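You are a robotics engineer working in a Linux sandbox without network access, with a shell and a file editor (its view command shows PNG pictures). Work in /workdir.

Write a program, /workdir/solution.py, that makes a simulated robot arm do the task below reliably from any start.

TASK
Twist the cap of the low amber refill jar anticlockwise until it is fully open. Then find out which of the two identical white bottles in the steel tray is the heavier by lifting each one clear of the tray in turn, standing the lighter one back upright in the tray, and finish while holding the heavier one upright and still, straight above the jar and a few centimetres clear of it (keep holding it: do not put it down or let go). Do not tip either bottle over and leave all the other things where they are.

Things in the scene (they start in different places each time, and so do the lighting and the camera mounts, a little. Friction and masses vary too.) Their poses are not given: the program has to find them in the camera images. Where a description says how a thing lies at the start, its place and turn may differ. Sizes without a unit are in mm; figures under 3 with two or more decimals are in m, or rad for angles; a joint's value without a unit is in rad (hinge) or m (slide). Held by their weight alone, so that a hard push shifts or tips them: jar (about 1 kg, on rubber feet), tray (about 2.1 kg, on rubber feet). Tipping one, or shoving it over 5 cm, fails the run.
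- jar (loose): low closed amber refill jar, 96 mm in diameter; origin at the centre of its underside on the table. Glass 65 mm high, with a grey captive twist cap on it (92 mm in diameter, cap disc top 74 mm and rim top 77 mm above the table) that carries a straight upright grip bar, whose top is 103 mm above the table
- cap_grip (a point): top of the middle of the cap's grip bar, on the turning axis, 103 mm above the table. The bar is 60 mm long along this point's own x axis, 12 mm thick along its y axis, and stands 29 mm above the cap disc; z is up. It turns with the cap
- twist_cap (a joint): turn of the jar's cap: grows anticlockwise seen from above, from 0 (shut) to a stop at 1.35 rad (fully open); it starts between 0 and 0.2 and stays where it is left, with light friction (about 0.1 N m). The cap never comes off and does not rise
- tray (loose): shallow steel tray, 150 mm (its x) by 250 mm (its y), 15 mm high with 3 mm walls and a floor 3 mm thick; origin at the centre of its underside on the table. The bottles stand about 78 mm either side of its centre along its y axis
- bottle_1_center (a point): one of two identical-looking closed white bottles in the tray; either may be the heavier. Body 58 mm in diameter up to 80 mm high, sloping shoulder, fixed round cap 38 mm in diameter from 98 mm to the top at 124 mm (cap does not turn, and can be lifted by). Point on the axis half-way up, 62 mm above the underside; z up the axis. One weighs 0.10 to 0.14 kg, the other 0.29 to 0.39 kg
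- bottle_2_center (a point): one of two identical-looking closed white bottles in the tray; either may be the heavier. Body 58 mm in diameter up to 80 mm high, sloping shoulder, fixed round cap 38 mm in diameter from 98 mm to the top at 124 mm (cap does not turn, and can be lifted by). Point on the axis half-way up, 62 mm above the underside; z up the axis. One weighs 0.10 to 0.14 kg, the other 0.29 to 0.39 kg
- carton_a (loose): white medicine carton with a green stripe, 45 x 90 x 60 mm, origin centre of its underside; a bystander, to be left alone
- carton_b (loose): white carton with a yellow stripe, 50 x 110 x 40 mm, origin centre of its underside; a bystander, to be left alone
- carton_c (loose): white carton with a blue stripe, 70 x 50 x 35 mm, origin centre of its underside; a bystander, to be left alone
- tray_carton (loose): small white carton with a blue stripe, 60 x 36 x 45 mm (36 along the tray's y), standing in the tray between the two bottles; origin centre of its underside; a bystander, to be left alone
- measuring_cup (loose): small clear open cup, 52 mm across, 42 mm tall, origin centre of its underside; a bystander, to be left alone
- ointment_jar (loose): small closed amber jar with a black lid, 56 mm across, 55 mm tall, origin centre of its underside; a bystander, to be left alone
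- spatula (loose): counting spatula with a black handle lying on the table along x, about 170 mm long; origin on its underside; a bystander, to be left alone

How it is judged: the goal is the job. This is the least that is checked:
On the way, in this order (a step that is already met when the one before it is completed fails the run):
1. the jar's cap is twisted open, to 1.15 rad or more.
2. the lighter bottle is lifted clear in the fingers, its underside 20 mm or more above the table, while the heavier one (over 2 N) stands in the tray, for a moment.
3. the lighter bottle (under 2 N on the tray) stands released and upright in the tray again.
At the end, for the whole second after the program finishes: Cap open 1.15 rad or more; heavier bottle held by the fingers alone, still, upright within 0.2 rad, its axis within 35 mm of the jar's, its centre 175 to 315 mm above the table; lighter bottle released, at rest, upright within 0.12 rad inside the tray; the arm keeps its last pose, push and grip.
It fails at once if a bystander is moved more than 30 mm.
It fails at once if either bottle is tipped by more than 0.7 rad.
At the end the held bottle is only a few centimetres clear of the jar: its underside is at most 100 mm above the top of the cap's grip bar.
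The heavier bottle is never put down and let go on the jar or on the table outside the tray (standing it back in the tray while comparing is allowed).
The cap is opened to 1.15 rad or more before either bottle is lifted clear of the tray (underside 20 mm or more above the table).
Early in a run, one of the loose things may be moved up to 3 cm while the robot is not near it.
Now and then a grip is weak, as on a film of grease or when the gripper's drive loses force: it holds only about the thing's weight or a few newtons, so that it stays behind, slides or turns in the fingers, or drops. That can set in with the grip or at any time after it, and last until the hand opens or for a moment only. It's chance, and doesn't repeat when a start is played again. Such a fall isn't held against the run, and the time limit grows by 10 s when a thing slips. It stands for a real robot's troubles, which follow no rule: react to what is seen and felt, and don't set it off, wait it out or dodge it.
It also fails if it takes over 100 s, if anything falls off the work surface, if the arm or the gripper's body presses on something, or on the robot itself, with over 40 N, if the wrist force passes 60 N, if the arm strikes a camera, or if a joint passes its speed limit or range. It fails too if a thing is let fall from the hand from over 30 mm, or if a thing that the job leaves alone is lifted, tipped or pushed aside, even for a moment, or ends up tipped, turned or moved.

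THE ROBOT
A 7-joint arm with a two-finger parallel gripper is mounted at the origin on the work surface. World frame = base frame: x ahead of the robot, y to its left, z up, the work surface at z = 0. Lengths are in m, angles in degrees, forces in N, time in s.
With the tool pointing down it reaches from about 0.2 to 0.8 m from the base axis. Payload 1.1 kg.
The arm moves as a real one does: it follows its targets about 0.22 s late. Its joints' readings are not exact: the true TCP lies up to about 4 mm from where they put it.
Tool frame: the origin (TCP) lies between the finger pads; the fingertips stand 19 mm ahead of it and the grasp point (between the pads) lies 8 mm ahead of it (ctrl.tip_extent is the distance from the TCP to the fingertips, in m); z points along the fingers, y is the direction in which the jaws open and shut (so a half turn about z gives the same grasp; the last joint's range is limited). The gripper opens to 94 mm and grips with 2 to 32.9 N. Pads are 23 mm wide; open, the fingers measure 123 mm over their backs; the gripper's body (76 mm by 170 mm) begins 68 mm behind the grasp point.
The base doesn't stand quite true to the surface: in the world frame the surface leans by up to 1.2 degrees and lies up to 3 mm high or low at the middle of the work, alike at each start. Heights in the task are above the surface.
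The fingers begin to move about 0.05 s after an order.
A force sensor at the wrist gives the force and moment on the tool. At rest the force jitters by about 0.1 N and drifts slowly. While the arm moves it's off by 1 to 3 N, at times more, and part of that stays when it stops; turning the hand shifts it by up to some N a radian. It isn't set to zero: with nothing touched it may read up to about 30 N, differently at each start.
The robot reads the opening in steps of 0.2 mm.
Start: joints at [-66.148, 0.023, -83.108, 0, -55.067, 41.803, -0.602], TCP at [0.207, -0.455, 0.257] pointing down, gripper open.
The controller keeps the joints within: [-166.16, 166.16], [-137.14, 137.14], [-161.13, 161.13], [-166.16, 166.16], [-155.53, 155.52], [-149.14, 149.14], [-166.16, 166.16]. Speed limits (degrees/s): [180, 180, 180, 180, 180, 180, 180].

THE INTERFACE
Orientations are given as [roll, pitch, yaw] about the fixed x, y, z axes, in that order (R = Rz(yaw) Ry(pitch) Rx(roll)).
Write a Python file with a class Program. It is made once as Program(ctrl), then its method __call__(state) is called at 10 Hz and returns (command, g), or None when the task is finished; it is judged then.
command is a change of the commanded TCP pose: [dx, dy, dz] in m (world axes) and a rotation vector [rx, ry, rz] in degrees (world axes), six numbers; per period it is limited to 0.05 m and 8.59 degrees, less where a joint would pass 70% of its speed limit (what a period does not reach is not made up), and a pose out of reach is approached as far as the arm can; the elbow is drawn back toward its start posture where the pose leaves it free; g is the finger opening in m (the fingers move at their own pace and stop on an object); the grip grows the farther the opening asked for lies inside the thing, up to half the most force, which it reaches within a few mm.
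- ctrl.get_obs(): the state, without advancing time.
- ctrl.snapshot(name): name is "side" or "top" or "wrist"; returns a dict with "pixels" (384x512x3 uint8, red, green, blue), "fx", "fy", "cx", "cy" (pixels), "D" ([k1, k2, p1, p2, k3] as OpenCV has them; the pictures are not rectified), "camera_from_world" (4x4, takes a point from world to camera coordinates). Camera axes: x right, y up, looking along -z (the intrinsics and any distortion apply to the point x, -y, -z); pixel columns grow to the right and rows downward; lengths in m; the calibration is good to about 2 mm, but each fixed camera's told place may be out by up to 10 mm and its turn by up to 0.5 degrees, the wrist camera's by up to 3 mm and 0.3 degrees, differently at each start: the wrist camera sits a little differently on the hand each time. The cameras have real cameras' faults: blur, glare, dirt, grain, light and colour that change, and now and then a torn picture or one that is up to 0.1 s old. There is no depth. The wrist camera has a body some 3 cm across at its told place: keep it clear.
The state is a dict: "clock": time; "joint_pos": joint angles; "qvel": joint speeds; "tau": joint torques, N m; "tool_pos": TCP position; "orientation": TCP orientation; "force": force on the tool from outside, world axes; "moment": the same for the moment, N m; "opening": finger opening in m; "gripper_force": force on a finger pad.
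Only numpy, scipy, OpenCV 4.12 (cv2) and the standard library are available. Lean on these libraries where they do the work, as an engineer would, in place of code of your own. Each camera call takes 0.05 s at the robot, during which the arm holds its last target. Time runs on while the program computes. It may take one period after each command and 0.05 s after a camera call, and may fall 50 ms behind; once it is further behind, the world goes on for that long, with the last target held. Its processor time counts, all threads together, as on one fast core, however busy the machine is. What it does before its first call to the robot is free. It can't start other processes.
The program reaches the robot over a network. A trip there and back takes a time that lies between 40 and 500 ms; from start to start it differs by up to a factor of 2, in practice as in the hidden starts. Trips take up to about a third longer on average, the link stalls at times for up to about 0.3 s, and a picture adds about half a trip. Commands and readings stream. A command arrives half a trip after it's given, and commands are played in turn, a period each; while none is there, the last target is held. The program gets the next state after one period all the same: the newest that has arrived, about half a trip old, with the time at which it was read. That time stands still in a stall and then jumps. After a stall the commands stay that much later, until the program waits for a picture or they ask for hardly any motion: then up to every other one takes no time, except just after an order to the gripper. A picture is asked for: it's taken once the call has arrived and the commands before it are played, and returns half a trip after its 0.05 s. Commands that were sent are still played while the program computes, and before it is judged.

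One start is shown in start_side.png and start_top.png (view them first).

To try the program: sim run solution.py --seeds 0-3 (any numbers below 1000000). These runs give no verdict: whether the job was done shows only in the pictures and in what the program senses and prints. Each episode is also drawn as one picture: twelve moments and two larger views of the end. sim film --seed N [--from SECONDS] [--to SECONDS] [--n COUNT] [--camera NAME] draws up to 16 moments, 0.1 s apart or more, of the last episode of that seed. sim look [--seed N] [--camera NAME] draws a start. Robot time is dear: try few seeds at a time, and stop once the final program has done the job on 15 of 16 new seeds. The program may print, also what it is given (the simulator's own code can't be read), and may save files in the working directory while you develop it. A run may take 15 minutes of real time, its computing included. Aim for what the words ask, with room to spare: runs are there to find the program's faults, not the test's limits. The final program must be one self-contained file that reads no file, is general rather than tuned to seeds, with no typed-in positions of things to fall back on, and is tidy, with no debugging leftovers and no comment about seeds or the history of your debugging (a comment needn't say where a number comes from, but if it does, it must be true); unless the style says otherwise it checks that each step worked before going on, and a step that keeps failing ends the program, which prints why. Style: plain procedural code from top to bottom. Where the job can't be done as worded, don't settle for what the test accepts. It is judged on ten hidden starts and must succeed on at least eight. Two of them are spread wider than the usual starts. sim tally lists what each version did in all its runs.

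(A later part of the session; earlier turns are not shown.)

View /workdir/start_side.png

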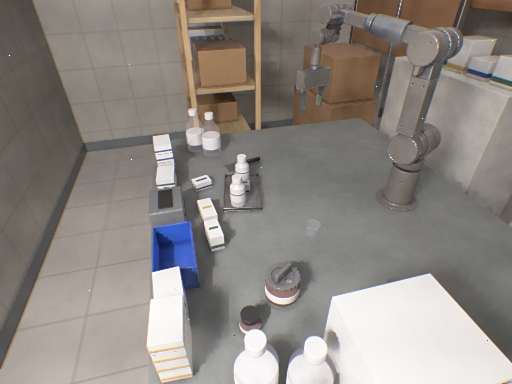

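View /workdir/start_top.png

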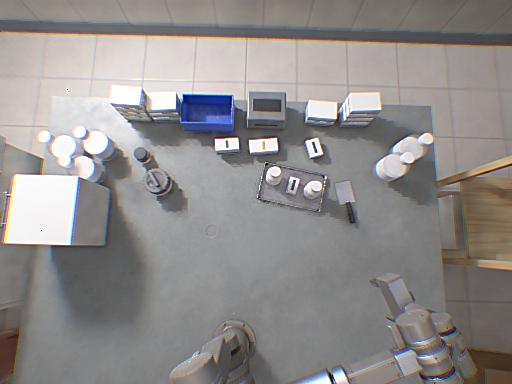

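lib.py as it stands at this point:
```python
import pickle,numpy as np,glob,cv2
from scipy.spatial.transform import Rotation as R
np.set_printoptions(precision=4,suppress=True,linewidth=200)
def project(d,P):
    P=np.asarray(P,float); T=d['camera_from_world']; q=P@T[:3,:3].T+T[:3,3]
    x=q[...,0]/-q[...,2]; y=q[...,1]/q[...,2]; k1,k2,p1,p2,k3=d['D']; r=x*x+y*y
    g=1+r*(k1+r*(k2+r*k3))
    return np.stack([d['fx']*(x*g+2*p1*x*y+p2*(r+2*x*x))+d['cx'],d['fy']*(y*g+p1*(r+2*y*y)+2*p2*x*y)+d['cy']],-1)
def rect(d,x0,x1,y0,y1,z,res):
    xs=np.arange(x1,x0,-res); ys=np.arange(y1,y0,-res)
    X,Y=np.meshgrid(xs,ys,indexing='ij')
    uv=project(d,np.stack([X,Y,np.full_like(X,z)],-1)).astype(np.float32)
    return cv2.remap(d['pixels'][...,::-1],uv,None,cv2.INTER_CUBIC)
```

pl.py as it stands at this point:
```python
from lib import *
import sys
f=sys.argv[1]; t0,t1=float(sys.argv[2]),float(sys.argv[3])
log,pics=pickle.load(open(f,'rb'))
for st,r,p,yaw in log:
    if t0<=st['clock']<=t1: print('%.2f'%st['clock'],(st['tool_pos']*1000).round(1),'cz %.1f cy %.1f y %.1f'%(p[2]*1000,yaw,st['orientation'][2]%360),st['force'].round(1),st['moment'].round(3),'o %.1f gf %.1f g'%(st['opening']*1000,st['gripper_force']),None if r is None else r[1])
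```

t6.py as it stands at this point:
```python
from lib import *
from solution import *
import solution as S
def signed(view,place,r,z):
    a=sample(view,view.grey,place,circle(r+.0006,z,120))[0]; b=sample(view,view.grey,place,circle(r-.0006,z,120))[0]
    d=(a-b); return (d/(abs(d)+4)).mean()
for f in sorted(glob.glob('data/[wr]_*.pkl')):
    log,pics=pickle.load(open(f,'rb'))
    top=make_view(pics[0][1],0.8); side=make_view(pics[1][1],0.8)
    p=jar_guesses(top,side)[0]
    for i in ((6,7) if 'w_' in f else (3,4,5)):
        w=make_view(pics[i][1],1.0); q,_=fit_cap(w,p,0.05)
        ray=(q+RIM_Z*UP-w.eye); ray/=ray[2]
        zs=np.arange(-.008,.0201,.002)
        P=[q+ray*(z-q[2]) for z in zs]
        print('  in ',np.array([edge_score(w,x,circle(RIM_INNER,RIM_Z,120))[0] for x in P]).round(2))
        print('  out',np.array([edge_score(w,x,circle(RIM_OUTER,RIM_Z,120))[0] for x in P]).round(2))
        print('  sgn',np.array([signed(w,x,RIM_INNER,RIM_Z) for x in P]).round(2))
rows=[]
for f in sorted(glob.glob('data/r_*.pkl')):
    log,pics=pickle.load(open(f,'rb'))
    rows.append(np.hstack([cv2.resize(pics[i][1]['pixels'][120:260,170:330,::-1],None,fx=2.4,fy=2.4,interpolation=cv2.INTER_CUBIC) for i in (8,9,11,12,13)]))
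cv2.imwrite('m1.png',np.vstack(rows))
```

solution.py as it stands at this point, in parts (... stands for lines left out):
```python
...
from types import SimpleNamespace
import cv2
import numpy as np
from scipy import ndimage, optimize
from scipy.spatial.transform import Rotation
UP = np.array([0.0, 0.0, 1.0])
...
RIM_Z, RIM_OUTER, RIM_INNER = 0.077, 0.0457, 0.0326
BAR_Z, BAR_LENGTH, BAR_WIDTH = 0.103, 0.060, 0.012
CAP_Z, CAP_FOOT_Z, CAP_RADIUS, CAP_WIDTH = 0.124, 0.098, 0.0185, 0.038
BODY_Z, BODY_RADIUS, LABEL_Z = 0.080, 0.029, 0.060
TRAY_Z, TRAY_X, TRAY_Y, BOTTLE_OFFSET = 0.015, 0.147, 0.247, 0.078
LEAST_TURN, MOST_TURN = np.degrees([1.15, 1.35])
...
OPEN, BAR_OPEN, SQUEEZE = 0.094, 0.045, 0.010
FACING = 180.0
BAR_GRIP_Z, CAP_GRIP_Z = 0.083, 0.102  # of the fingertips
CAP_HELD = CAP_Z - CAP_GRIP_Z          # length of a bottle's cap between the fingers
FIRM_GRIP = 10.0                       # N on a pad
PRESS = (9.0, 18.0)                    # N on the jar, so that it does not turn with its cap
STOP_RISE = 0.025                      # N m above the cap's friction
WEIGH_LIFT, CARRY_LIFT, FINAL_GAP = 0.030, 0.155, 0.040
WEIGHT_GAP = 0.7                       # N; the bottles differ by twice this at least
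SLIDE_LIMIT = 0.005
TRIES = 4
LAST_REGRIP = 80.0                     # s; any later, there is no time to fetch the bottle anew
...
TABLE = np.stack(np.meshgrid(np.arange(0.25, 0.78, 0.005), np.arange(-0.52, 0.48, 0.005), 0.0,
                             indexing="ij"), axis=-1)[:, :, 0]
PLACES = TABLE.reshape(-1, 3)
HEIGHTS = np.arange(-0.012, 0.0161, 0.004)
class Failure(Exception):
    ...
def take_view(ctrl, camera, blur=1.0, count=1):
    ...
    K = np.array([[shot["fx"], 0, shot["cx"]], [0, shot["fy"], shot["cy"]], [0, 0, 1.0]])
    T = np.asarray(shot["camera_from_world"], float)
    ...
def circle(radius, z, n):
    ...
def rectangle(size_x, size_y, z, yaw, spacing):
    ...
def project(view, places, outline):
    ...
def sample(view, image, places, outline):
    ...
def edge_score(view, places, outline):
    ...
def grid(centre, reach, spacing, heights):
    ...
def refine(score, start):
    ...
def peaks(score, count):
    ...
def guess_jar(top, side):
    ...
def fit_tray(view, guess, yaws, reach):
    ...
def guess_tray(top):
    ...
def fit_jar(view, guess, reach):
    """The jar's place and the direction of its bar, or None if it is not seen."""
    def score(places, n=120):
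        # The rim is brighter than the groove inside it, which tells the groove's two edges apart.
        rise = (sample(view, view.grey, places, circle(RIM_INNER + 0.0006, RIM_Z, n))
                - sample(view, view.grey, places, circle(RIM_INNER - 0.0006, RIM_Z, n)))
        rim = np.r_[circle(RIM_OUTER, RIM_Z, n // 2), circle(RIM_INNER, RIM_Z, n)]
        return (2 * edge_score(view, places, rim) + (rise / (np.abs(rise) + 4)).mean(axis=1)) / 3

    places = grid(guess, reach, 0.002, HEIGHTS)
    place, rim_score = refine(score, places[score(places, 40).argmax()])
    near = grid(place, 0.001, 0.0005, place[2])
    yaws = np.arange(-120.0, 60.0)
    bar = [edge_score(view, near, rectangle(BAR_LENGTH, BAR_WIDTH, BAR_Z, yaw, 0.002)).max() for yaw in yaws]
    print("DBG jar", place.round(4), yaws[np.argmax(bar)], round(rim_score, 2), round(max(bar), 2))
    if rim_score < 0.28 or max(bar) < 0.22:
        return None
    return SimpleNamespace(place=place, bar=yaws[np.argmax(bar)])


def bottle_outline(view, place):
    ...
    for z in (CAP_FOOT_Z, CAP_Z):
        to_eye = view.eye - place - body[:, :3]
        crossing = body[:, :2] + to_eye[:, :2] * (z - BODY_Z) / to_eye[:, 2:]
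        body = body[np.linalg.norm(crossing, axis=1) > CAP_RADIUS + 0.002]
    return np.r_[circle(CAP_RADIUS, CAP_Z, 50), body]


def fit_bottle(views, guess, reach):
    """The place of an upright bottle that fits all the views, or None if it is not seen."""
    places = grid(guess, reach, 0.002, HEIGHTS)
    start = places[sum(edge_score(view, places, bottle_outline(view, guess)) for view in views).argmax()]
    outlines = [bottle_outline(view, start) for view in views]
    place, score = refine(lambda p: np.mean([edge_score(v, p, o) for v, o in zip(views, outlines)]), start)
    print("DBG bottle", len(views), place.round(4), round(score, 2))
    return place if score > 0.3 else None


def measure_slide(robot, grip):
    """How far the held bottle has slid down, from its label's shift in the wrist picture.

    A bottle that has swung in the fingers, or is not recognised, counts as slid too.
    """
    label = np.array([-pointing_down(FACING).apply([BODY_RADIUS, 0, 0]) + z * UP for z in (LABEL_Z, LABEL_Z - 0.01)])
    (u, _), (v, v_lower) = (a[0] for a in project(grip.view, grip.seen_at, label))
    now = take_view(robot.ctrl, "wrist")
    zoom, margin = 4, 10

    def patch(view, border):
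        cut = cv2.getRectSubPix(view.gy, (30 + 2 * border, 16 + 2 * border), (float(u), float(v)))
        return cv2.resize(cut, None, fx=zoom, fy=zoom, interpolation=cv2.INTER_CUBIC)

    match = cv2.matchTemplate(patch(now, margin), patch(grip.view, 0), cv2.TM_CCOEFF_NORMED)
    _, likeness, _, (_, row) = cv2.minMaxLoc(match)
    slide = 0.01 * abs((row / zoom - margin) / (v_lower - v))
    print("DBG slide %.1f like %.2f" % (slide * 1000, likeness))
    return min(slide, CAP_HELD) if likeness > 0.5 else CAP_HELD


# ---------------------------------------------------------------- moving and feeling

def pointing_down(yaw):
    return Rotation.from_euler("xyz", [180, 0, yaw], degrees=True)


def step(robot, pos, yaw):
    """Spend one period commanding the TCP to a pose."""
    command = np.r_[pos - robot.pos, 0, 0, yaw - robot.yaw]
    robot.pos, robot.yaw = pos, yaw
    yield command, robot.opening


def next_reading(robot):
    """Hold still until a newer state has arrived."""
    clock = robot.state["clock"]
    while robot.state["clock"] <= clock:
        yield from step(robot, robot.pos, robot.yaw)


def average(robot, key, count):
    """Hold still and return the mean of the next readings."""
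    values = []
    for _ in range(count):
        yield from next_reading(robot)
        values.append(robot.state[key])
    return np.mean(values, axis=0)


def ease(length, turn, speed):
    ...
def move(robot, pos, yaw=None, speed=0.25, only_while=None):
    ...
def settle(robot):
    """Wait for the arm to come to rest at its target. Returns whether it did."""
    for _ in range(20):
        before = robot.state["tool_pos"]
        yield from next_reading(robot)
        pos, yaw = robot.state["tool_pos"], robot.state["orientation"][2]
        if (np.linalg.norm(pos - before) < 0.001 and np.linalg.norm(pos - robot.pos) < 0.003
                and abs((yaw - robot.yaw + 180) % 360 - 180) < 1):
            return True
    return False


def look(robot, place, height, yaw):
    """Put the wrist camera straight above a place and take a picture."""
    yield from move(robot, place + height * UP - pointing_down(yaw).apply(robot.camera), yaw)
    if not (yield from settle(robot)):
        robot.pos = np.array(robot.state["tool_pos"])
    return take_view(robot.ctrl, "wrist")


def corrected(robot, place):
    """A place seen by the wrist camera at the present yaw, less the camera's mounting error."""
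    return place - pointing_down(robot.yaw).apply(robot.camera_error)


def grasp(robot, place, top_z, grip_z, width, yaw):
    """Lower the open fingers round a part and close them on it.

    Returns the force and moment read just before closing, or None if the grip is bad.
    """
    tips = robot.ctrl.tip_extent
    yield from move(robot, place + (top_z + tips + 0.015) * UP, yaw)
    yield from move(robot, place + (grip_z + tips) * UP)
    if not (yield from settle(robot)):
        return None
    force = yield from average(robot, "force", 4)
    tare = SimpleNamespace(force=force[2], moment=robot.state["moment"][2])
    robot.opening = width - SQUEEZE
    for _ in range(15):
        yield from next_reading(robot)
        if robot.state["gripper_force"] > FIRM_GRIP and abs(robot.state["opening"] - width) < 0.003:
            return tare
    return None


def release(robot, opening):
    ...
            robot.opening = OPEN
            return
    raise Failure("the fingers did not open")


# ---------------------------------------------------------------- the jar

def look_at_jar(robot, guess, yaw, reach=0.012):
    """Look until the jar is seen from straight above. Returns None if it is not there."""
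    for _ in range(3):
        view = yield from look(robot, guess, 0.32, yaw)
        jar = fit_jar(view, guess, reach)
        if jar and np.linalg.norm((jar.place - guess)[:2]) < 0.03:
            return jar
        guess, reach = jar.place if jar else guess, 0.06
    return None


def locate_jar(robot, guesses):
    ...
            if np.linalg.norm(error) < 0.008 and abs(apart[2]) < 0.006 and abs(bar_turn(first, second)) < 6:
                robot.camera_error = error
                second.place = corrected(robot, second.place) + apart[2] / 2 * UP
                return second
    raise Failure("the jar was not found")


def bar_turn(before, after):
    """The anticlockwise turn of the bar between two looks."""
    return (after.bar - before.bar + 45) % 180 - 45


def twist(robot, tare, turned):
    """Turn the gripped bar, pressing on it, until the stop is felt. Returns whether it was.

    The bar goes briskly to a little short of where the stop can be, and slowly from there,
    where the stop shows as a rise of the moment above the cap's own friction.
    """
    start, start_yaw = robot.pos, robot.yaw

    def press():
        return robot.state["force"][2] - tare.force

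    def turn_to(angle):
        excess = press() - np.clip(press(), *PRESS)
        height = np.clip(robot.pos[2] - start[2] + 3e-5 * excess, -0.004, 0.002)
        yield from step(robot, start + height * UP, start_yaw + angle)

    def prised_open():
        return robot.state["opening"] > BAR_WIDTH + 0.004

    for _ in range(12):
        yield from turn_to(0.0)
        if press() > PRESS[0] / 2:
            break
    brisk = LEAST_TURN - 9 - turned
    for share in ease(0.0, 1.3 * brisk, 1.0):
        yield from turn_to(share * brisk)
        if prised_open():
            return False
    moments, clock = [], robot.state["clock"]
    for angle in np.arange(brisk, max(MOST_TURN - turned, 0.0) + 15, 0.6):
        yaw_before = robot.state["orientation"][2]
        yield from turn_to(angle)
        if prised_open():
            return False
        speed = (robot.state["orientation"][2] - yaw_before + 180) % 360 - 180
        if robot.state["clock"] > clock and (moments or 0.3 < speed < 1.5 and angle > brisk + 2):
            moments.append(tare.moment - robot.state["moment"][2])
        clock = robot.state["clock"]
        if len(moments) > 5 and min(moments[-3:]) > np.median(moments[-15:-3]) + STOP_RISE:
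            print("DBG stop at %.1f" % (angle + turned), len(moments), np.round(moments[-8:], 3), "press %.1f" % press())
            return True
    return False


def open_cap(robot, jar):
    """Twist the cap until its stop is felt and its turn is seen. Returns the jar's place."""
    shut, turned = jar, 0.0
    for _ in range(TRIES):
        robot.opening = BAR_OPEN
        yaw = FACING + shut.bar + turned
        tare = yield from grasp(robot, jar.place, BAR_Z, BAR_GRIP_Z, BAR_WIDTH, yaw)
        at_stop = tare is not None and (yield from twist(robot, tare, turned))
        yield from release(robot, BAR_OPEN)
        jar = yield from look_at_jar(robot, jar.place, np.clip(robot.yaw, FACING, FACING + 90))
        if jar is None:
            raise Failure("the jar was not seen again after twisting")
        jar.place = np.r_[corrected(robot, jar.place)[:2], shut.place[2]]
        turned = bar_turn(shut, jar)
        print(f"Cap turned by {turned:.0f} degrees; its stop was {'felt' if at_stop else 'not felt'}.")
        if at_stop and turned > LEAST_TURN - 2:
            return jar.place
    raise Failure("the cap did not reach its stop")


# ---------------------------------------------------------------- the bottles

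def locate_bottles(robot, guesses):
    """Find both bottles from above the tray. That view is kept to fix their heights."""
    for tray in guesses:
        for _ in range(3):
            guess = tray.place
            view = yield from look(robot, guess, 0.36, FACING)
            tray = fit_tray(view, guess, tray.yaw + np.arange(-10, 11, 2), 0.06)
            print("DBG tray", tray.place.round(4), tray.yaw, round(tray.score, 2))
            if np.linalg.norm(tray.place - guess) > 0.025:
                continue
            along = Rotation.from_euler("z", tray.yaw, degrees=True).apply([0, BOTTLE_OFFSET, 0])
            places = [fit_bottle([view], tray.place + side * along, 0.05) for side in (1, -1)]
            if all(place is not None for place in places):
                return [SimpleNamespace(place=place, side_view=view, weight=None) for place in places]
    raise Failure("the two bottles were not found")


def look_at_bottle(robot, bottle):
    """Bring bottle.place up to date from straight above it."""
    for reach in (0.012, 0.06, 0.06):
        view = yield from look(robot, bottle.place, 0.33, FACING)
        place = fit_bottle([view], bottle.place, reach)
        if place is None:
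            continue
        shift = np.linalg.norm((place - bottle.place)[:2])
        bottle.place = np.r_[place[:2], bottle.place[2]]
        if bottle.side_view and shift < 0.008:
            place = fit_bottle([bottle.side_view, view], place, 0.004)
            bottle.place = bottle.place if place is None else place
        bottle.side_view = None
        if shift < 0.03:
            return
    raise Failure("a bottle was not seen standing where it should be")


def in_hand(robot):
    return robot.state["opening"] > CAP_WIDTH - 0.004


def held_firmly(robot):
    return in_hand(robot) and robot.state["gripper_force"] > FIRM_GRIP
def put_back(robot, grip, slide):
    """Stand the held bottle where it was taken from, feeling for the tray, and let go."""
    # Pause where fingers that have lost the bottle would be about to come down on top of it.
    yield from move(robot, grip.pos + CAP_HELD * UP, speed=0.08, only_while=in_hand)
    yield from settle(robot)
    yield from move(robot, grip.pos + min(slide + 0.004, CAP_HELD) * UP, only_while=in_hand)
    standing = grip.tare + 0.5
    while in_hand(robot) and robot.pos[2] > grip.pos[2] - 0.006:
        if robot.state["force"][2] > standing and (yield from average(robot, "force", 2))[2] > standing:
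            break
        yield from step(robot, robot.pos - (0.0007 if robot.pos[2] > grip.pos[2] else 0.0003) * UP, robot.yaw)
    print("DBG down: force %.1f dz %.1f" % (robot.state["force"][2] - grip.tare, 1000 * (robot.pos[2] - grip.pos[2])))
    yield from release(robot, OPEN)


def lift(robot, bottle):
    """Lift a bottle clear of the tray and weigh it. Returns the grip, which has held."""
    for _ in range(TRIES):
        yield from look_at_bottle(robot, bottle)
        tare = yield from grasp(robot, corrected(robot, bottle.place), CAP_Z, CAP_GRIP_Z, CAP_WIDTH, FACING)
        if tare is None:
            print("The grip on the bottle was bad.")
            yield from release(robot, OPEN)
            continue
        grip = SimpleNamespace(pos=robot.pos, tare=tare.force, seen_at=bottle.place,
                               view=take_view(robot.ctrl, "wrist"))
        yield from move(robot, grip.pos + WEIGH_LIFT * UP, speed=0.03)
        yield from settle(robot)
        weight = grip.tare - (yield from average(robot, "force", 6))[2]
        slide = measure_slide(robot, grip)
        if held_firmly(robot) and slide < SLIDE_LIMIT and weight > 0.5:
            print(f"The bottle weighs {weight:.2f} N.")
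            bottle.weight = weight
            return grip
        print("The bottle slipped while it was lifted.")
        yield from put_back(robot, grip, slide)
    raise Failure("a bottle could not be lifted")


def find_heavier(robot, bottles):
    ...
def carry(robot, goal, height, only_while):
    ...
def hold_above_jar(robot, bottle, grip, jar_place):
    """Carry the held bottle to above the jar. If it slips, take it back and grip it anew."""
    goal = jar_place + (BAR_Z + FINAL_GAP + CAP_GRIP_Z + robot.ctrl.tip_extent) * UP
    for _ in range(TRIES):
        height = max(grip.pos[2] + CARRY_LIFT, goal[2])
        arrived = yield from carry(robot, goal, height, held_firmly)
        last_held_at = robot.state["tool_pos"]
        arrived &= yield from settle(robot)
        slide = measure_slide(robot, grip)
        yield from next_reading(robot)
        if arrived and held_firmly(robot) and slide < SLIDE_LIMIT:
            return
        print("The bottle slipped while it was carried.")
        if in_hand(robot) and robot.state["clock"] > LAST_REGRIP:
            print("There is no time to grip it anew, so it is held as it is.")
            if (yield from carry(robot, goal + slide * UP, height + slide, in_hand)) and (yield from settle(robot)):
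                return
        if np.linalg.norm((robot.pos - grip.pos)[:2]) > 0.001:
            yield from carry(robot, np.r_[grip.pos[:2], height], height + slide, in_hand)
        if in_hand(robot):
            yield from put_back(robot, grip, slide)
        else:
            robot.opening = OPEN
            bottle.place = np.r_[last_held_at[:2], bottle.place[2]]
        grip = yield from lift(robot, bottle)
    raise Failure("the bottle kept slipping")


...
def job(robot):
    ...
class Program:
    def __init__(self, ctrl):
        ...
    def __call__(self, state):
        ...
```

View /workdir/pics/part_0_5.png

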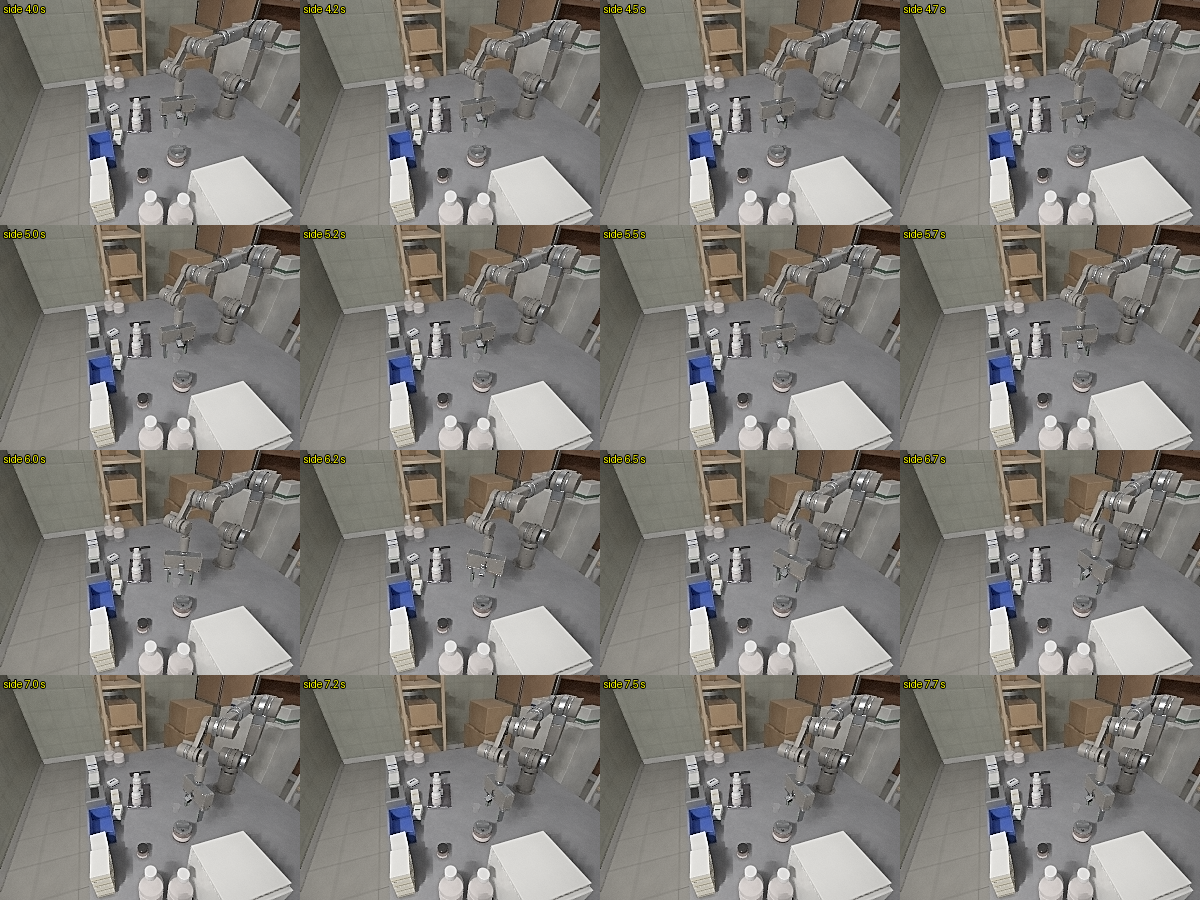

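```bash
cd /workdir; python3 - <<'E'
s=open('solution.py').read()
def between(a,b,new):
    global s
    i=s.index(a); j=s.index(b,i); s=s[:i]+new+s[j:]
def rep(a,b):
    global s
    assert s.count(a)==1,(a,s.count(a)); s=s.replace(a,b)
rep('''    places = grid(guess, reach, 0.002, HEIGHTS)
    place, rim_score''','''    places = grid(guess, reach, reach / 25, HEIGHTS)
    place, rim_score''')
rep("rim_score < 0.28 or max(bar) < 0.22","rim_score < 0.33 or max(bar) < 0.25")
between('def fit_bottle(','def measure_slide(','''def fit_bottle(view, guess, reach, other_view=None):
    """The place of an upright bottle, or None if it is not seen. A second view fixes its height better."""
    places = grid(guess, reach, reach / 25, HEIGHTS)
    start = places[edge_score(view, places, bottle_outline(view, guess)).argmax()]
    outlines = [(v, bottle_outline(v, start)) for v in (view, other_view) if v]
    place, score = refine(lambda p: np.mean([edge_score(v, p, outline) for v, outline in outlines]), start)
    print("DBG bottle", len(outlines), place.round(4), round(score, 2))
    return SimpleNamespace(place=place) if score > 0.33 else None


''')
rep('''def corrected(robot''','''def look_at(robot, fit, place, height, yaw):
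    """Look until `fit` finds a thing right below the camera, where it was expected.

    If it finds nothing, the next look is from higher up. Returns None if that does not help.
    """
    misses, wide = 0, False
    for _ in range(5):
        view = yield from look(robot, place, height + 0.08 * wide, yaw)
        found = fit(view, place, 0.08 if wide else 0.05)
        if found and not wide and distance(found.place, place) < 0.008:
            found.view, found.moment = view, robot.state["moment"][2]
            return found
        wide = found is None
        misses += wide
        if misses == 3:
            break
        if found:
            place = found.place
    return None


def corrected(robot''')
rep('''def step(robot''','''def distance(a, b):
    """The level distance between two points."""
    return np.linalg.norm((a - b)[:2])


def step(robot''')
between('def look_at_jar(','def bar_turn(','''def look_at_jar(robot, place, yaw):
    return (yield from look_at(robot, fit_jar, place, 0.32, yaw))


def locate_jar(robot, guesses):
    """Find the jar, and calibrate the wrist camera and moment sensor over a quarter turn.

    The jar is looked at before, at the end of and after that turn, to be sure it stood still.
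    """
    half_way = (pointing_down(FACING + 90).as_matrix() - pointing_down(FACING).as_matrix())[:2, :2]
    for guess in guesses:
        jar = yield from look_at_jar(robot, guess, FACING)
        for _ in range(3):
            before = jar
            turned = before and (yield from look_at_jar(robot, before.place, FACING + 90))
            jar = turned and (yield from look_at_jar(robot, turned.place, FACING))
            if not jar:
                break
            apart = turned.place - jar.place
            error = np.r_[np.linalg.solve(half_way, apart[:2]), 0]
            print("DBG err", error.round(4), apart[2].round(4), distance(before.place, jar.place).round(4), (turned.moment - jar.moment) / 90)
            if (distance(before.place, jar.place) < 0.002 and np.linalg.norm(error) < 0.008
                    and abs(apart[2]) < 0.006 and abs(bar_turn(turned, jar)) < 6):
                robot.camera_error, robot.moment_drift = error, (turned.moment - jar.moment) / 90
                jar.place = corrected(robot, jar.place) + apart[2] / 2 * UP
                return jar
    raise Failure("the jar was not found")


''')
s=s.replace('half_way','quarter_turn')
between('    moments, clock = []','def open_cap(','''    moments = []
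    for angle in np.arange(brisk, max(MOST_TURN - turned, 0.0) + 15, 0.6):
        before = robot.state
        yield from turn_to(angle)
        if prised_open():
            return False
        advance = wrap(robot.state["orientation"][2] - before["orientation"][2])
        slow_and_steady = moments or (angle > brisk + 2 and 0.3 < advance < 1.5)
        if robot.state["clock"] > before["clock"] and slow_and_steady:
            reached = wrap(robot.state["orientation"][2] - start_yaw)
            moments.append(robot.moment_drift * reached - robot.state["moment"][2])
        if len(moments) > 5 and min(moments[-3:]) > np.median(moments[-12:-3]) + STOP_RISE:
            print("DBG stop at %.1f" % (angle + turned), len(moments), np.round(moments[-8:] - np.median(moments[:8]), 3), "press %.1f" % press())
            return True
    return False


''')
rep('''def distance(a, b)''','''def wrap(angle):
    return (angle + 180) % 360 - 180


def distance(a, b)''')
rep('''abs((yaw - robot.yaw + 180) % 360 - 180) < 1''','''abs(wrap(yaw - robot.yaw)) < 1''')
rep('''    Returns the force and moment read just before closing, or None if the grip is bad.''','''    Returns the upward force read just before closing, or None if the grip is bad.''')
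rep('''    force = yield from average(robot, "force", 4)
    tare = SimpleNamespace(force=force[2], moment=robot.state["moment"][2])
''','''    tare = yield from upward_force(robot, 4)
''')
between('def average(','def ease(','''def upward_force(robot, count):
    """Hold still and return the mean of the next readings of the upward force on the tool."""
    forces = []
    for _ in range(count):
        yield from next_reading(robot)
        forces.append(robot.state["force"][2])
    return np.mean(forces)


''')
s=s.replace('tare.force','tare').replace('(yield from average(robot, "force", 2))[2]','(yield from upward_force(robot, 2))').replace('(yield from average(robot, "force", 6))[2]','(yield from upward_force(robot, 6))')
rep("at_stop and turned > LEAST_TURN - 2","at_stop and turned > LEAST_TURN + 1")
between('def locate_bottles(','def in_hand(','''def locate_bottles(robot, guesses):
    """Find both bottles from above the tray. That view is kept to fix their heights."""
    for tray in guesses:
        for _ in range(3):
            guess = tray.place
            view = yield from look(robot, guess, 0.36, FACING)
            tray = fit_tray(view, guess, tray.yaw + np.arange(-10, 11, 2), 0.06)
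            print("DBG tray", tray.place.round(4), tray.yaw, round(tray.score, 2))
            if distance(tray.place, guess) > 0.025:
                continue
            along = Rotation.from_euler("z", tray.yaw, degrees=True).apply([0, BOTTLE_OFFSET, 0])
            found = [fit_bottle(view, tray.place + side * along, 0.05) for side in (1, -1)]
            if all(found):
                return [SimpleNamespace(place=bottle.place, tray_view=view, weight=None) for bottle in found]
    raise Failure("the two bottles were not found")


def look_at_bottle(robot, bottle):
    """See that a bottle stands upright, and bring its place up to date."""
    found = yield from look_at(robot, fit_bottle, bottle.place, 0.33, FACING)
    if not found:
        raise Failure("a bottle was not seen standing upright")
    height = bottle.place[2]
    if bottle.tray_view and distance(found.place, bottle.place) < 0.008:
        height = (fit_bottle(found.view, found.place, 0.004, bottle.tray_view) or bottle).place[2]
    bottle.place, bottle.tray_view = np.r_[found.place[:2], height], None


''')
between('    # Pause where fingers','    standing = grip','''    def lower_to(height):
        yield from move(robot, np.r_[grip.pos[:2], min(robot.pos[2], grip.pos[2] + height)],
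                        speed=0.08, only_while=in_hand)

    # Pause where fingers that have lost the bottle would be about to come down on top of it.
    yield from lower_to(CAP_HELD)
    yield from settle(robot)
    yield from lower_to(slide + 0.004)
''')
rep('''        yield from move(robot, grip.pos + WEIGH_LIFT * UP, speed=0.03)
''','''        lifted = yield from move(robot, grip.pos + WEIGH_LIFT * UP, speed=0.03, only_while=held_firmly)
''')
rep("if held_firmly(robot) and slide < SLIDE_LIMIT and weight > 0.5:","if lifted and held_firmly(robot) and slide < SLIDE_LIMIT and weight > 0.5:")
rep("np.linalg.norm((robot.pos - grip.pos)[:2]) > 0.001","distance(robot.pos, grip.pos) > 0.001")
open('solution.py','w').write(s)
E
cat > t7.py <<'E'
from lib import *
import solution as S, io, contextlib, re, types
from solution import *
class C:
    def __init__(s,d): s.d=d
    def snapshot(s,n): return s.d
def q(f,*a):
    o=io.StringIO()
    with contextlib.redirect_stdout(o): r=f(*a)
    return r,[float(x) for x in o.getvalue().split(']')[1].split()]
J=[];JF=[];B=[];BF=[]
for f in sorted(glob.glob('data/r_*.pkl'))[2:]:
    log,pics=pickle.load(open(f,'rb'))
    for n,d,st in pics[4:]:
        if n!='wrist' or st['opening']<0.09: continue
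        v=take_view(C(d),n); g=v.eye*[1,1,0]
        (r1,a),(r2,b)=q(fit_jar,v,g,.05),q(fit_bottle,v,g,.05)
        jar=st['clock']<20 and v.eye[2]<0.345 or r1 is not None
        if jar: J.append(a[1:]); BF.append(b[0])
        elif v.eye[2]<0.355: B.append(b[0]); JF.append(a[1:])
        for off in ([0,.1,0],[0,-.1,0]):
            if not jar and v.eye[2]<0.355: r,b=q(fit_bottle,v,g+np.array(off)*.8,.03); BF.append(b[0])
print('jar true',np.min(J,0),np.sort(np.array(J)[:,0])[:6],'false',np.max(JF,0)); print('bottle true',np.sort(B)[:6],'false',np.sort(BF)[-12:])
E
python3 t7.py
```

```text
jar true [0.52 0.48] [0.52 0.52 0.53 0.53 0.53 0.54] false [0.26 0.27]
bottle true [0.52 0.52 0.55 0.55 0.56 0.56] false [0.36 0.36 0.36 0.36 0.36 0.38 0.39 0.4  0.4  0.4  0.41 0.41]
```

```bash
cd /workdir; sed -i 's/if jar: J.append(a\[1:\]); BF.append(b\[0\])/if jar: J.append(a[1:])/' t7.py; python3 t7.py; cat solution.py devtail.py > dev.py; sim run dev.py --seeds 12-19 > o.txt; grep -v -E "DBG (jar|bottle|tray)|drawn|printed" o.txt; grep "DBG bottle" o.txt | awk '{print $NF}' | sort | head -5
```

```text
jar true [0.52 0.48] [0.52 0.52 0.53 0.53 0.53 0.54] false [0.26 0.27]
bottle true [0.52 0.52 0.55 0.55 0.56 0.56] false [0.35 0.35 0.35 0.35 0.35 0.36 0.36 0.36 0.36 0.36 0.36 0.36]
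seed 12: ran (66.08 s, 1.87 s of it while the program computed)
  peaks (forces smoothed over 0.04 s; joint_speed as a share of its limit): {'wrist_N': 11.59, 'joint_speed': 0.45}
    data/r_1799219854927988.pkl
    DBG err [-0.0023  0.0002  0.    ] 0.0016 0.0005 0.00269925779406511
    DBG stop at 77.3 31 [0.004 0.01  0.004 0.007 0.013 0.047 0.072 0.084] press 9.5
    Cap turned by 75 degrees; its stop was felt.
    DBG slide 0.0 like 0.98
    The bottle weighs 4.04 N.
    DBG down: force 5.6 dz -2.0
    DBG slide 0.0 like 0.99
    The bottle weighs 1.24 N.
    DBG down: force 4.0 dz -1.7
    DBG slide 0.0 like 0.99
    The bottle weighs 4.10 N.
    DBG slide 0.0 like 0.99
    Done: holding the heavier bottle above the open jar.
seed 13: ran (56.37 s, 2.0 s of it while the program computed)
  peaks (forces smoothed over 0.04 s; joint_speed as a share of its limit): {'wrist_N': 11.68, 'joint_speed': 0.45}
    data/r_1799219854931245.pkl
    DBG err [-0.0019 -0.0018  0.    ] 0.0004 0.0001 -0.0037329559967034884
    DBG stop at 83.9 40 [0.006 0.011 0.009 0.007 0.008 0.038 0.042 0.047] press 8.7
    Cap turned by 81 degrees; its stop was felt.
    DBG slide 0.0 like 0.98
    The bottle weighs 1.40 N.
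    DBG down: force 4.2 dz -1.4
    DBG slide 0.0 like 0.96
    The bottle weighs 3.21 N.
    DBG slide 0.8 like 0.91
    Done: holding the heavier bottle above the open jar.
seed 14: ran (61.01 s, 1.8 s of it while the program computed)
  peaks (forces smoothed over 0.04 s; joint_speed as a share of its limit): {'wrist_N': 10.73, 'joint_speed': 0.44}
    data/r_1799219854909397.pkl
    DBG err [-0.0005 -0.0004  0.    ] -0.0004 0.0001 -0.00042029199090085577
    DBG stop at 74.3 26 [0.002 0.004 0.007 0.002 0.003 0.044 0.07  0.08 ] press 8.7
    Cap turned by 72 degrees; its stop was felt.
    DBG slide 0.0 like 0.99
    The bottle weighs 3.31 N.
    DBG down: force 6.5 dz -2.0
    DBG slide 0.0 like 0.98
    The bottle weighs 1.24 N.
    DBG down: force 3.9 dz -1.4
    DBG slide 0.0 like 0.98
    The bottle weighs 3.34 N.
    DBG slide 0.8 like 0.97
    Done: holding the heavier bottle above the open jar.
seed 15: ran (68.1 s, 2.07 s of it while the program computed)
  peaks (forces smoothed over 0.04 s; joint_speed as a share of its limit): {'wrist_N': 13.76, 'joint_speed': 0.46}
    data/r_1799219855188868.pkl
    DBG err [-0.0013  0.0028  0.    ] -0.0006 0.025 -0.001374288884800089
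    DBG err [-0.0014  0.0029  0.    ] -0.001 0.0001 -0.0014810965112823625
    DBG stop at 74.9 27 [ 0.003 -0.002 -0.003 -0.001  0.002  0.04   0.029  0.034] press 11.6
    Cap turned by 74 degrees; its stop was felt.
    DBG slide 0.0 like 0.99
    The bottle weighs 3.22 N.
    DBG down: force 5.8 dz -2.0
    DBG slide 0.0 like 0.99
    The bottle weighs 1.36 N.
    DBG down: force 1.7 dz -1.4
    DBG slide 0.0 like 0.99
    The bottle weighs 3.50 N.
    DBG slide 0.0 like 0.99
    Done: holding the heavier bottle above the open jar.
seed 16: ran (72.52 s, 2.58 s of it while the program computed)
  peaks (forces smoothed over 0.04 s; joint_speed as a share of its limit): {'wrist_N': 12.68, 'joint_speed': 0.46}
    data/r_1799219935755175.pkl
    DBG err [0.0002 0.0002 0.    ] 0.0001 0.0001 -0.0009177399624592507
    DBG stop at 74.3 26 [-0.007 -0.007 -0.005 -0.006 -0.006  0.055  0.067  0.082] press 11.3
    Cap turned by 72 degrees; its stop was felt.
    DBG slide 0.0 like 1.00
    The bottle slipped while it was lifted.
    DBG down: force 0.6 dz -4.2
    DBG slide 8.3 like 0.97
    The bottle slipped while it was lifted.
    DBG down: force 7.5 dz -0.3
    DBG slide 0.0 like 0.99
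    The bottle weighs 1.59 N.
    DBG down: force 4.2 dz -1.4
    DBG slide 0.0 like 0.96
    The bottle weighs 3.81 N.
    DBG slide 0.0 like 0.98
    Done: holding the heavier bottle above the open jar.
seed 17: ran (66.1 s, 3.44 s of it while the program computed)
  peaks (forces smoothed over 0.04 s; joint_speed as a share of its limit): {'wrist_N': 13.82, 'joint_speed': 0.46}
    data/r_1799219949318869.pkl
    DBG err [-0.0034 -0.      0.    ] -0.0003 0.0001 0.002387942112340201
    DBG stop at 80.3 36 [-0.017 -0.018 -0.022 -0.011 -0.004  0.014  0.031  0.051] press 8.7
    Cap turned by 79 degrees; its stop was felt.
    DBG slide 0.0 like 0.97
    The bottle weighs 3.49 N.
    DBG down: force 6.7 dz -2.0
    DBG slide 0.0 like 0.97
    The bottle weighs 1.69 N.
    DBG down: force 6.7 dz -2.0
    DBG slide 0.0 like 0.97
    The bottle weighs 3.47 N.
    DBG slide 0.8 like 0.97
    Done: holding the heavier bottle above the open jar.
seed 18: ran (54.95 s, 2.98 s of it while the program computed)
  peaks (forces smoothed over 0.04 s; joint_speed as a share of its limit): {'wrist_N': 12.37, 'joint_speed': 0.45}
    data/r_1799219956789684.pkl
    DBG err [ 0.0002 -0.0005  0.    ] 0.0008 0.0001 0.00022993725022169348
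    DBG stop at 71.9 22 [-0.01  -0.01  -0.008 -0.006 -0.011  0.048  0.047  0.043] press 10.1
    Cap turned by 70 degrees; its stop was felt.
    DBG slide 0.0 like 0.99
    The bottle weighs 1.31 N.
    DBG down: force 4.9 dz -2.0
    DBG slide 0.0 like 0.94
    The bottle weighs 3.23 N.
    DBG slide 0.0 like 0.90
    Done: holding the heavier bottle above the open jar.
seed 19: ran (69.97 s, 4.63 s of it while the program computed)
  peaks (forces smoothed over 0.04 s; joint_speed as a share of its limit): {'wrist_N': 11.44, 'joint_speed': 0.45}
    data/r_1799219967878154.pkl
    DBG err [-0.0013  0.0013  0.    ] -0.0 0.0001 0.0010794520232005381
    DBG stop at 80.9 37 [-0.005 -0.003  0.015  0.013  0.015  0.023  0.027  0.038] press 7.0
    Cap turned by 81 degrees; its stop was felt.
    DBG slide 0.0 like 0.98
    The bottle weighs 3.49 N.
    DBG down: force 6.7 dz -2.0
    DBG slide 0.0 like 0.95
    The bottle weighs 1.29 N.
    DBG down: force 6.7 dz -2.0
    DBG slide 0.0 like 0.98
    The bottle weighs 3.64 N.
    DBG slide 0.8 like 0.89
    Done: holding the heavier bottle above the open jar.
8 run
0.47
0.5
0.52
0.52
0.52
```

```bash
cd /workdir; python3 pl.py data/r_1799219935755175.pkl 30 47 | awk '$0 ~ /g 0.027/' | cut -c1-118 | awk 'NR%2==0'
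cat > t8.py <<'E'
from lib import *
import solution as S, io, contextlib, time
from solution import *
class C:
    def __init__(s,d): s.d=d
    def snapshot(s,n): return s.d
log,pics=pickle.load(open('data/r_1799219226390211.pkl','rb'))
rng=np.random.default_rng(0)
for n,d,st in pics[4:]:
    if st['opening']<0.09: continue
    v=take_view(C(d),n); g=v.eye*[1,1,0]
    if abs(v.eye[2]-.36)<.004: continue
    fit=fit_jar if st['clock']<20 else fit_bottle
    print(st['clock'])
    for gain,blur,noise in ((1,0,0),(1.1,0,0),(1.2,0,0),(1.35,0,0),(1,1.5,0),(1,0,10),(1.1,1.2,6)):
        p=d['pixels'].astype(np.float32)
        if blur: p=cv2.GaussianBlur(p,(0,0),blur)
        p=np.clip(p*gain+rng.normal(0,1,p.shape)*noise,0,255).astype(np.uint8)
        t=time.process_time(); print((gain,blur,noise),end=' '); fit(take_view(C({**d,'pixels':p}),n),g,.05); 
    print('cpu',time.process_time()-t)
cv2.setNumThreads(1); t=time.process_time(); fit(v,g,.05); print('1 thread',time.process_time()-t)
E
python3 t8.py
```

```text
30.14 [475.1 -93.  129.7] cz 129.8 cy 180.0 y 180.0 [5.  1.4 3.2] [ 0.215 -0.268 -0.091] o 37.8 gf 6.0 g 0.02799999999
30.59 [474.8 -93.  129.8] cz 129.8 cy 180.0 y 180.0 [5.4 1.1 3.5] [ 0.183 -0.324 -0.089] o 37.8 gf 6.0 g 0.02799999999
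30.79 [474.8 -93.  129.8] cz 129.8 cy 180.0 y 180.0 [5.3 1.2 3.5] [ 0.184 -0.326 -0.099] o 37.8 gf 6.0 g 0.02799999999
30.98 [474.8 -93.  129.8] cz 129.8 cy 180.0 y 180.0 [5.3 1.2 3.5] [ 0.18  -0.323 -0.09 ] o 37.8 gf 6.0 g 0.02799999999
31.18 [474.7 -93.  129.8] cz 128.4 cy 180.0 y 180.0 [5.3 1.4 3.6] [ 0.182 -0.323 -0.094] o 37.8 gf 6.0 g 0.02799999999
31.39 [474.7 -93.  129.8] cz 127.8 cy 180.0 y 180.0 [5.4 1.2 3.6] [ 0.172 -0.323 -0.093] o 37.8 gf 6.0 g 0.02799999999
31.58 [474.7 -93.  129.8] cz 127.2 cy 180.0 y 180.0 [5.3 1.1 3.5] [ 0.18  -0.315 -0.09 ] o 37.8 gf 6.0 g 0.02799999999
31.78 [474.7 -93.  129.8] cz 126.6 cy 180.0 y 180.0 [5.  1.3 3.4] [ 0.193 -0.301 -0.093] o 37.8 gf 6.0 g 0.02799999999
31.98 [475.3 -93.1 129.7] cz 126.0 cy 180.0 y 180.0 [4.9 1.2 3.5] [ 0.18  -0.228 -0.087] o 37.8 gf 6.0 g 0.02799999999
32.19 [475.9 -93.2 129.8] cz 125.4 cy 180.0 y 180.0 [5.1 1.  3.2] [ 0.182 -0.226 -0.089] o 37.8 gf 6.0 g 0.02799999999
32.38 [475.9 -93.2 128.7] cz 125.4 cy 180.0 y 180.0 [5.1 0.8 3.7] [ 0.124 -0.285 -0.08 ] o 37.8 gf 6.0 g 0.02799999999
32.59 [475.2 -93.1 126.7] cz 124.8 cy 180.0 y 180.0 [5.  1.  3.6] [ 0.089 -0.287 -0.088] o 37.8 gf 6.0 g 0.02799999999
32.79 [475.1 -93.1 126.2] cz 124.8 cy 180.0 y 180.0 [5.2 0.7 3.7] [ 0.075 -0.286 -0.09 ] o 37.8 gf 6.0 g 0.02799999999
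38.23 [475.9 -93.7 129.8] cz 128.9 cy 180.0 y 180.0 [5.2 1.1 3. ] [ 0.102 -0.27  -0.087] o 94.1 gf 0.0 g 0.02799999999
38.44 [475.9 -93.6 129.8] cz 128.9 cy 180.0 y 180.0 [5.  1.2 3.1] [ 0.1   -0.273 -0.089] o 89.6 gf 0.0 g 0.02799999999
38.64 [475.9 -93.6 129.7] cz 128.9 cy 180.0 y 180.0 [5.1 1.1 3.1] [ 0.105 -0.272 -0.09 ] o 51.9 gf 0.0 g 0.02799999999
39.16 [475.9 -93.6 129.8] cz 132.0 cy 180.0 y 180.0 [5.1 1.  3.6] [ 0.13  -0.269 -0.084] o 37.6 gf 16.4 g 0.0279999999
39.36 [475.9 -93.6 129.8] cz 139.5 cy 180.0 y 180.0 [5.1 1.1 3.6] [ 0.13  -0.269 -0.089] o 37.6 gf 16.4 g 0.0279999999
39.56 [475.7 -93.6 129.8] cz 148.4 cy 180.0 y 180.0 [5.4 0.7 3.3] [ 0.075 -0.384 -0.086] o 37.6 gf 16.4 g 0.0279999999
39.76 [473.6 -93.2 132.9] cz 148.4 cy 180.0 y 180.0 [5.1 1.3 0.9] [ 0.112 -0.267 -0.092] o 37.6 gf 16.5 g 0.0279999999
39.90 [474.8 -93.4 141.2] cz 148.4 cy 180.0 y 180.0 [4.9 1.  1.4] [ 0.111 -0.277 -0.088] o 37.6 gf 16.5 g 0.0279999999
40.16 [475.8 -93.6 148.2] cz 148.4 cy 180.0 y 180.0 [5.2 1.1 1.6] [ 0.109 -0.273 -0.092] o 37.6 gf 16.4 g 0.0279999999
40.35 [475.8 -93.6 148.8] cz 148.4 cy 180.0 y 180.0 [5.1 1.1 1.6] [ 0.112 -0.26  -0.084] o 37.6 gf 16.4 g 0.0279999999
40.55 [475.8 -93.6 149.1] cz 148.4 cy 180.0 y 180.0 [5.2 1.2 1.7] [ 0.101 -0.264 -0.093] o 37.6 gf 16.4 g 0.0279999999
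40.76 [475.9 -93.6 149.1] cz 148.4 cy 180.0 y 180.0 [5.1 1.2 1.6] [ 0.103 -0.268 -0.088] o 37.6 gf 16.4 g 0.0279999999
41.23 [475.9 -93.6 149.2] cz 148.4 cy 180.0 y 180.0 [5.2 1.1 1.6] [ 0.102 -0.264 -0.093] o 37.6 gf 16.4 g 0.0279999999
41.42 [475.9 -93.6 149.2] cz 148.4 cy 180.0 y 180.0 [5.2 1.1 1.7] [ 0.106 -0.266 -0.087] o 37.6 gf 16.4 g 0.0279999999
41.62 [475.9 -93.6 149.2] cz 143.1 cy 180.0 y 180.0 [5.2 1.2 1.5] [ 0.105 -0.269 -0.091] o 37.6 gf 16.4 g 0.0279999999
41.83 [475.9 -93.6 149.2] cz 140.5 cy 180.0 y 180.0 [5.  1.1 1.6] [ 0.107 -0.266 -0.088] o 37.6 gf 16.4 g 0.0279999999
42.02 [476.8 -93.8 149.2] cz 139.1 cy 180.0 y 180.0 [5.2 1.1 2. ] [ 0.103 -0.269 -0.086] o 37.6 gf 16.4 g 0.0279999999
42.23 [477.2 -93.9 146.7] cz 137.7 cy 180.0 y 180.0 [4.9 1.3 1.7] [ 0.113 -0.261 -0.088] o 37.6 gf 16.4 g 0.0279999999
42.42 [476.2 -93.9 142.1] cz 136.3 cy 180.0 y 180.0 [5.1 1.  1.6] [ 0.107 -0.268 -0.089] o 37.6 gf 16.4 g 0.0279999999
42.62 [475.9 -94.1 139.3] cz 134.9 cy 180.0 y 180.0 [5.2 1.4 1.9] [ 0.116 -0.273 -0.093] o 37.6 gf 16.4 g 0.0279999999
42.83 [475.8 -94.1 137.6] cz 133.5 cy 180.0 y 180.0 [5.1 1.  1.5] [ 0.107 -0.272 -0.092] o 37.6 gf 16.4 g 0.0279999999
43.02 [475.8 -94.1 136.1] cz 132.1 cy 180.0 y 180.0 [5.1 1.2 1.8] [ 0.109 -0.274 -0.088] o 37.6 gf 16.4 g 0.0279999999
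43.23 [475.8 -94.1 134.7] cz 130.7 cy 180.0 y 180.0 [5.3 1.2 1.8] [ 0.113 -0.268 -0.09 ] o 37.6 gf 16.4 g 0.0279999999
43.42 [475.8 -94.1 133.3] cz 129.3 cy 180.0 y 180.0 [4.9 1.  2. ] [ 0.111 -0.261 -0.081] o 37.6 gf 16.4 g 0.0279999999
43.62 [476.2 -94.1 132.3] cz 128.6 cy 180.0 y 180.0 [5.3 1.1 4.4] [ 0.204 -0.253 -0.086] o 37.6 gf 16.5 g 0.0279999999
4.3667
(1, 0, 0) DBG jar [0.4515 0.198  0.0089] -23.0 0.61 0.75
(1.1, 0, 0) DBG jar [0.4514 0.198  0.0087] -23.0 0.61 0.76
(1.2, 0, 0) DBG jar [0.4511 0.1983 0.011 ] -23.0 0.66 0.82
(1.35, 0, 0) DBG jar [0.4512 0.1982 0.0122] -23.0 0.64 0.81
(1, 1.5, 0) DBG jar [0.4515 0.1983 0.011 ] -23.0 0.58 0.71
(1, 0, 10) DBG jar [0.4515 0.1979 0.0086] -23.0 0.57 0.69
(1.1, 1.2, 6) DBG jar [0.4515 0.1982 0.0106] -23.0 0.58 0.7
cpu 0.9888974790000002
7.075
(1, 0, 0) DBG jar [0.451  0.1973 0.0091] -22.0 0.64 0.72
(1.1, 0, 0) DBG jar [0.451  0.1973 0.0089] -22.0 0.65 0.73
(1.2, 0, 0) DBG jar [0.451  0.1974 0.0103] -22.0 0.65 0.78
(1.35, 0, 0) DBG jar [0.4511 0.1974 0.0098] -22.0 0.62 0.69
(1, 1.5, 0) DBG jar [0.451  0.1976 0.0104] -22.0 0.6 0.67
(1, 0, 10) DBG jar [0.451  0.1974 0.0088] -22.0 0.61 0.66
(1.1, 1.2, 6) DBG jar [0.4509 0.1975 0.0104] -22.0 0.61 0.69
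cpu 0.1851861570000004
16.6083
(1, 0, 0) DBG jar [0.4521 0.1989 0.0088] 51.0 0.62 0.68
(1.1, 0, 0) DBG jar [0.452  0.1989 0.0087] 51.0 0.63 0.69
(1.2, 0, 0) DBG jar [0.4519 0.199  0.0091] 51.0 0.68 0.76
(1.35, 0, 0) DBG jar [0.4521 0.1991 0.0102] 51.0 0.65 0.77
(1, 1.5, 0) DBG jar [0.4521 0.1991 0.0104] 50.0 0.57 0.65
(1, 0, 10) DBG jar [0.4521 0.1988 0.0084] 51.0 0.58 0.63
(1.1, 1.2, 6) DBG jar [0.4521 0.199  0.0099] 50.0 0.58 0.64
cpu 0.656518958000003
20.7583
(1, 0, 0) DBG bottle 1 [ 0.4655 -0.073   0.0088] 0.52
(1.1, 0, 0) DBG bottle 1 [ 0.4654 -0.073   0.0114] 0.44
(1.2, 0, 0) DBG bottle 1 [ 0.4656 -0.0731  0.01  ] 0.33
(1.35, 0, 0) DBG bottle 1 [ 0.4498 -0.0671  0.0147] 0.29
(1, 1.5, 0) DBG bottle 1 [ 0.4655 -0.0728  0.0093] 0.48
(1, 0, 10) DBG bottle 1 [ 0.4656 -0.0731  0.0095] 0.44
(1.1, 1.2, 6) DBG bottle 1 [ 0.4653 -0.073   0.0122] 0.4
cpu 0.5628064990000006
31.3917
(1, 0, 0) DBG bottle 1 [ 0.5052 -0.2273  0.0069] 0.52
(1.1, 0, 0) DBG bottle 1 [ 0.5052 -0.2273  0.0088] 0.45
(1.2, 0, 0) DBG bottle 1 [ 0.5054 -0.2274  0.0088] 0.38
(1.35, 0, 0) DBG bottle 1 [ 0.4926 -0.1765  0.0148] 0.34
(1, 1.5, 0) DBG bottle 1 [ 0.5052 -0.2272  0.0064] 0.49
(1, 0, 10) DBG bottle 1 [ 0.5052 -0.2272  0.0077] 0.46
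(1.1, 1.2, 6) DBG bottle 1 [ 0.5053 -0.2274  0.0098] 0.41
cpu 0.1560545609999977
DBG bottle 1 [ 0.5052 -0.2273  0.0069] 0.52
1 thread 0.311846709000001
```

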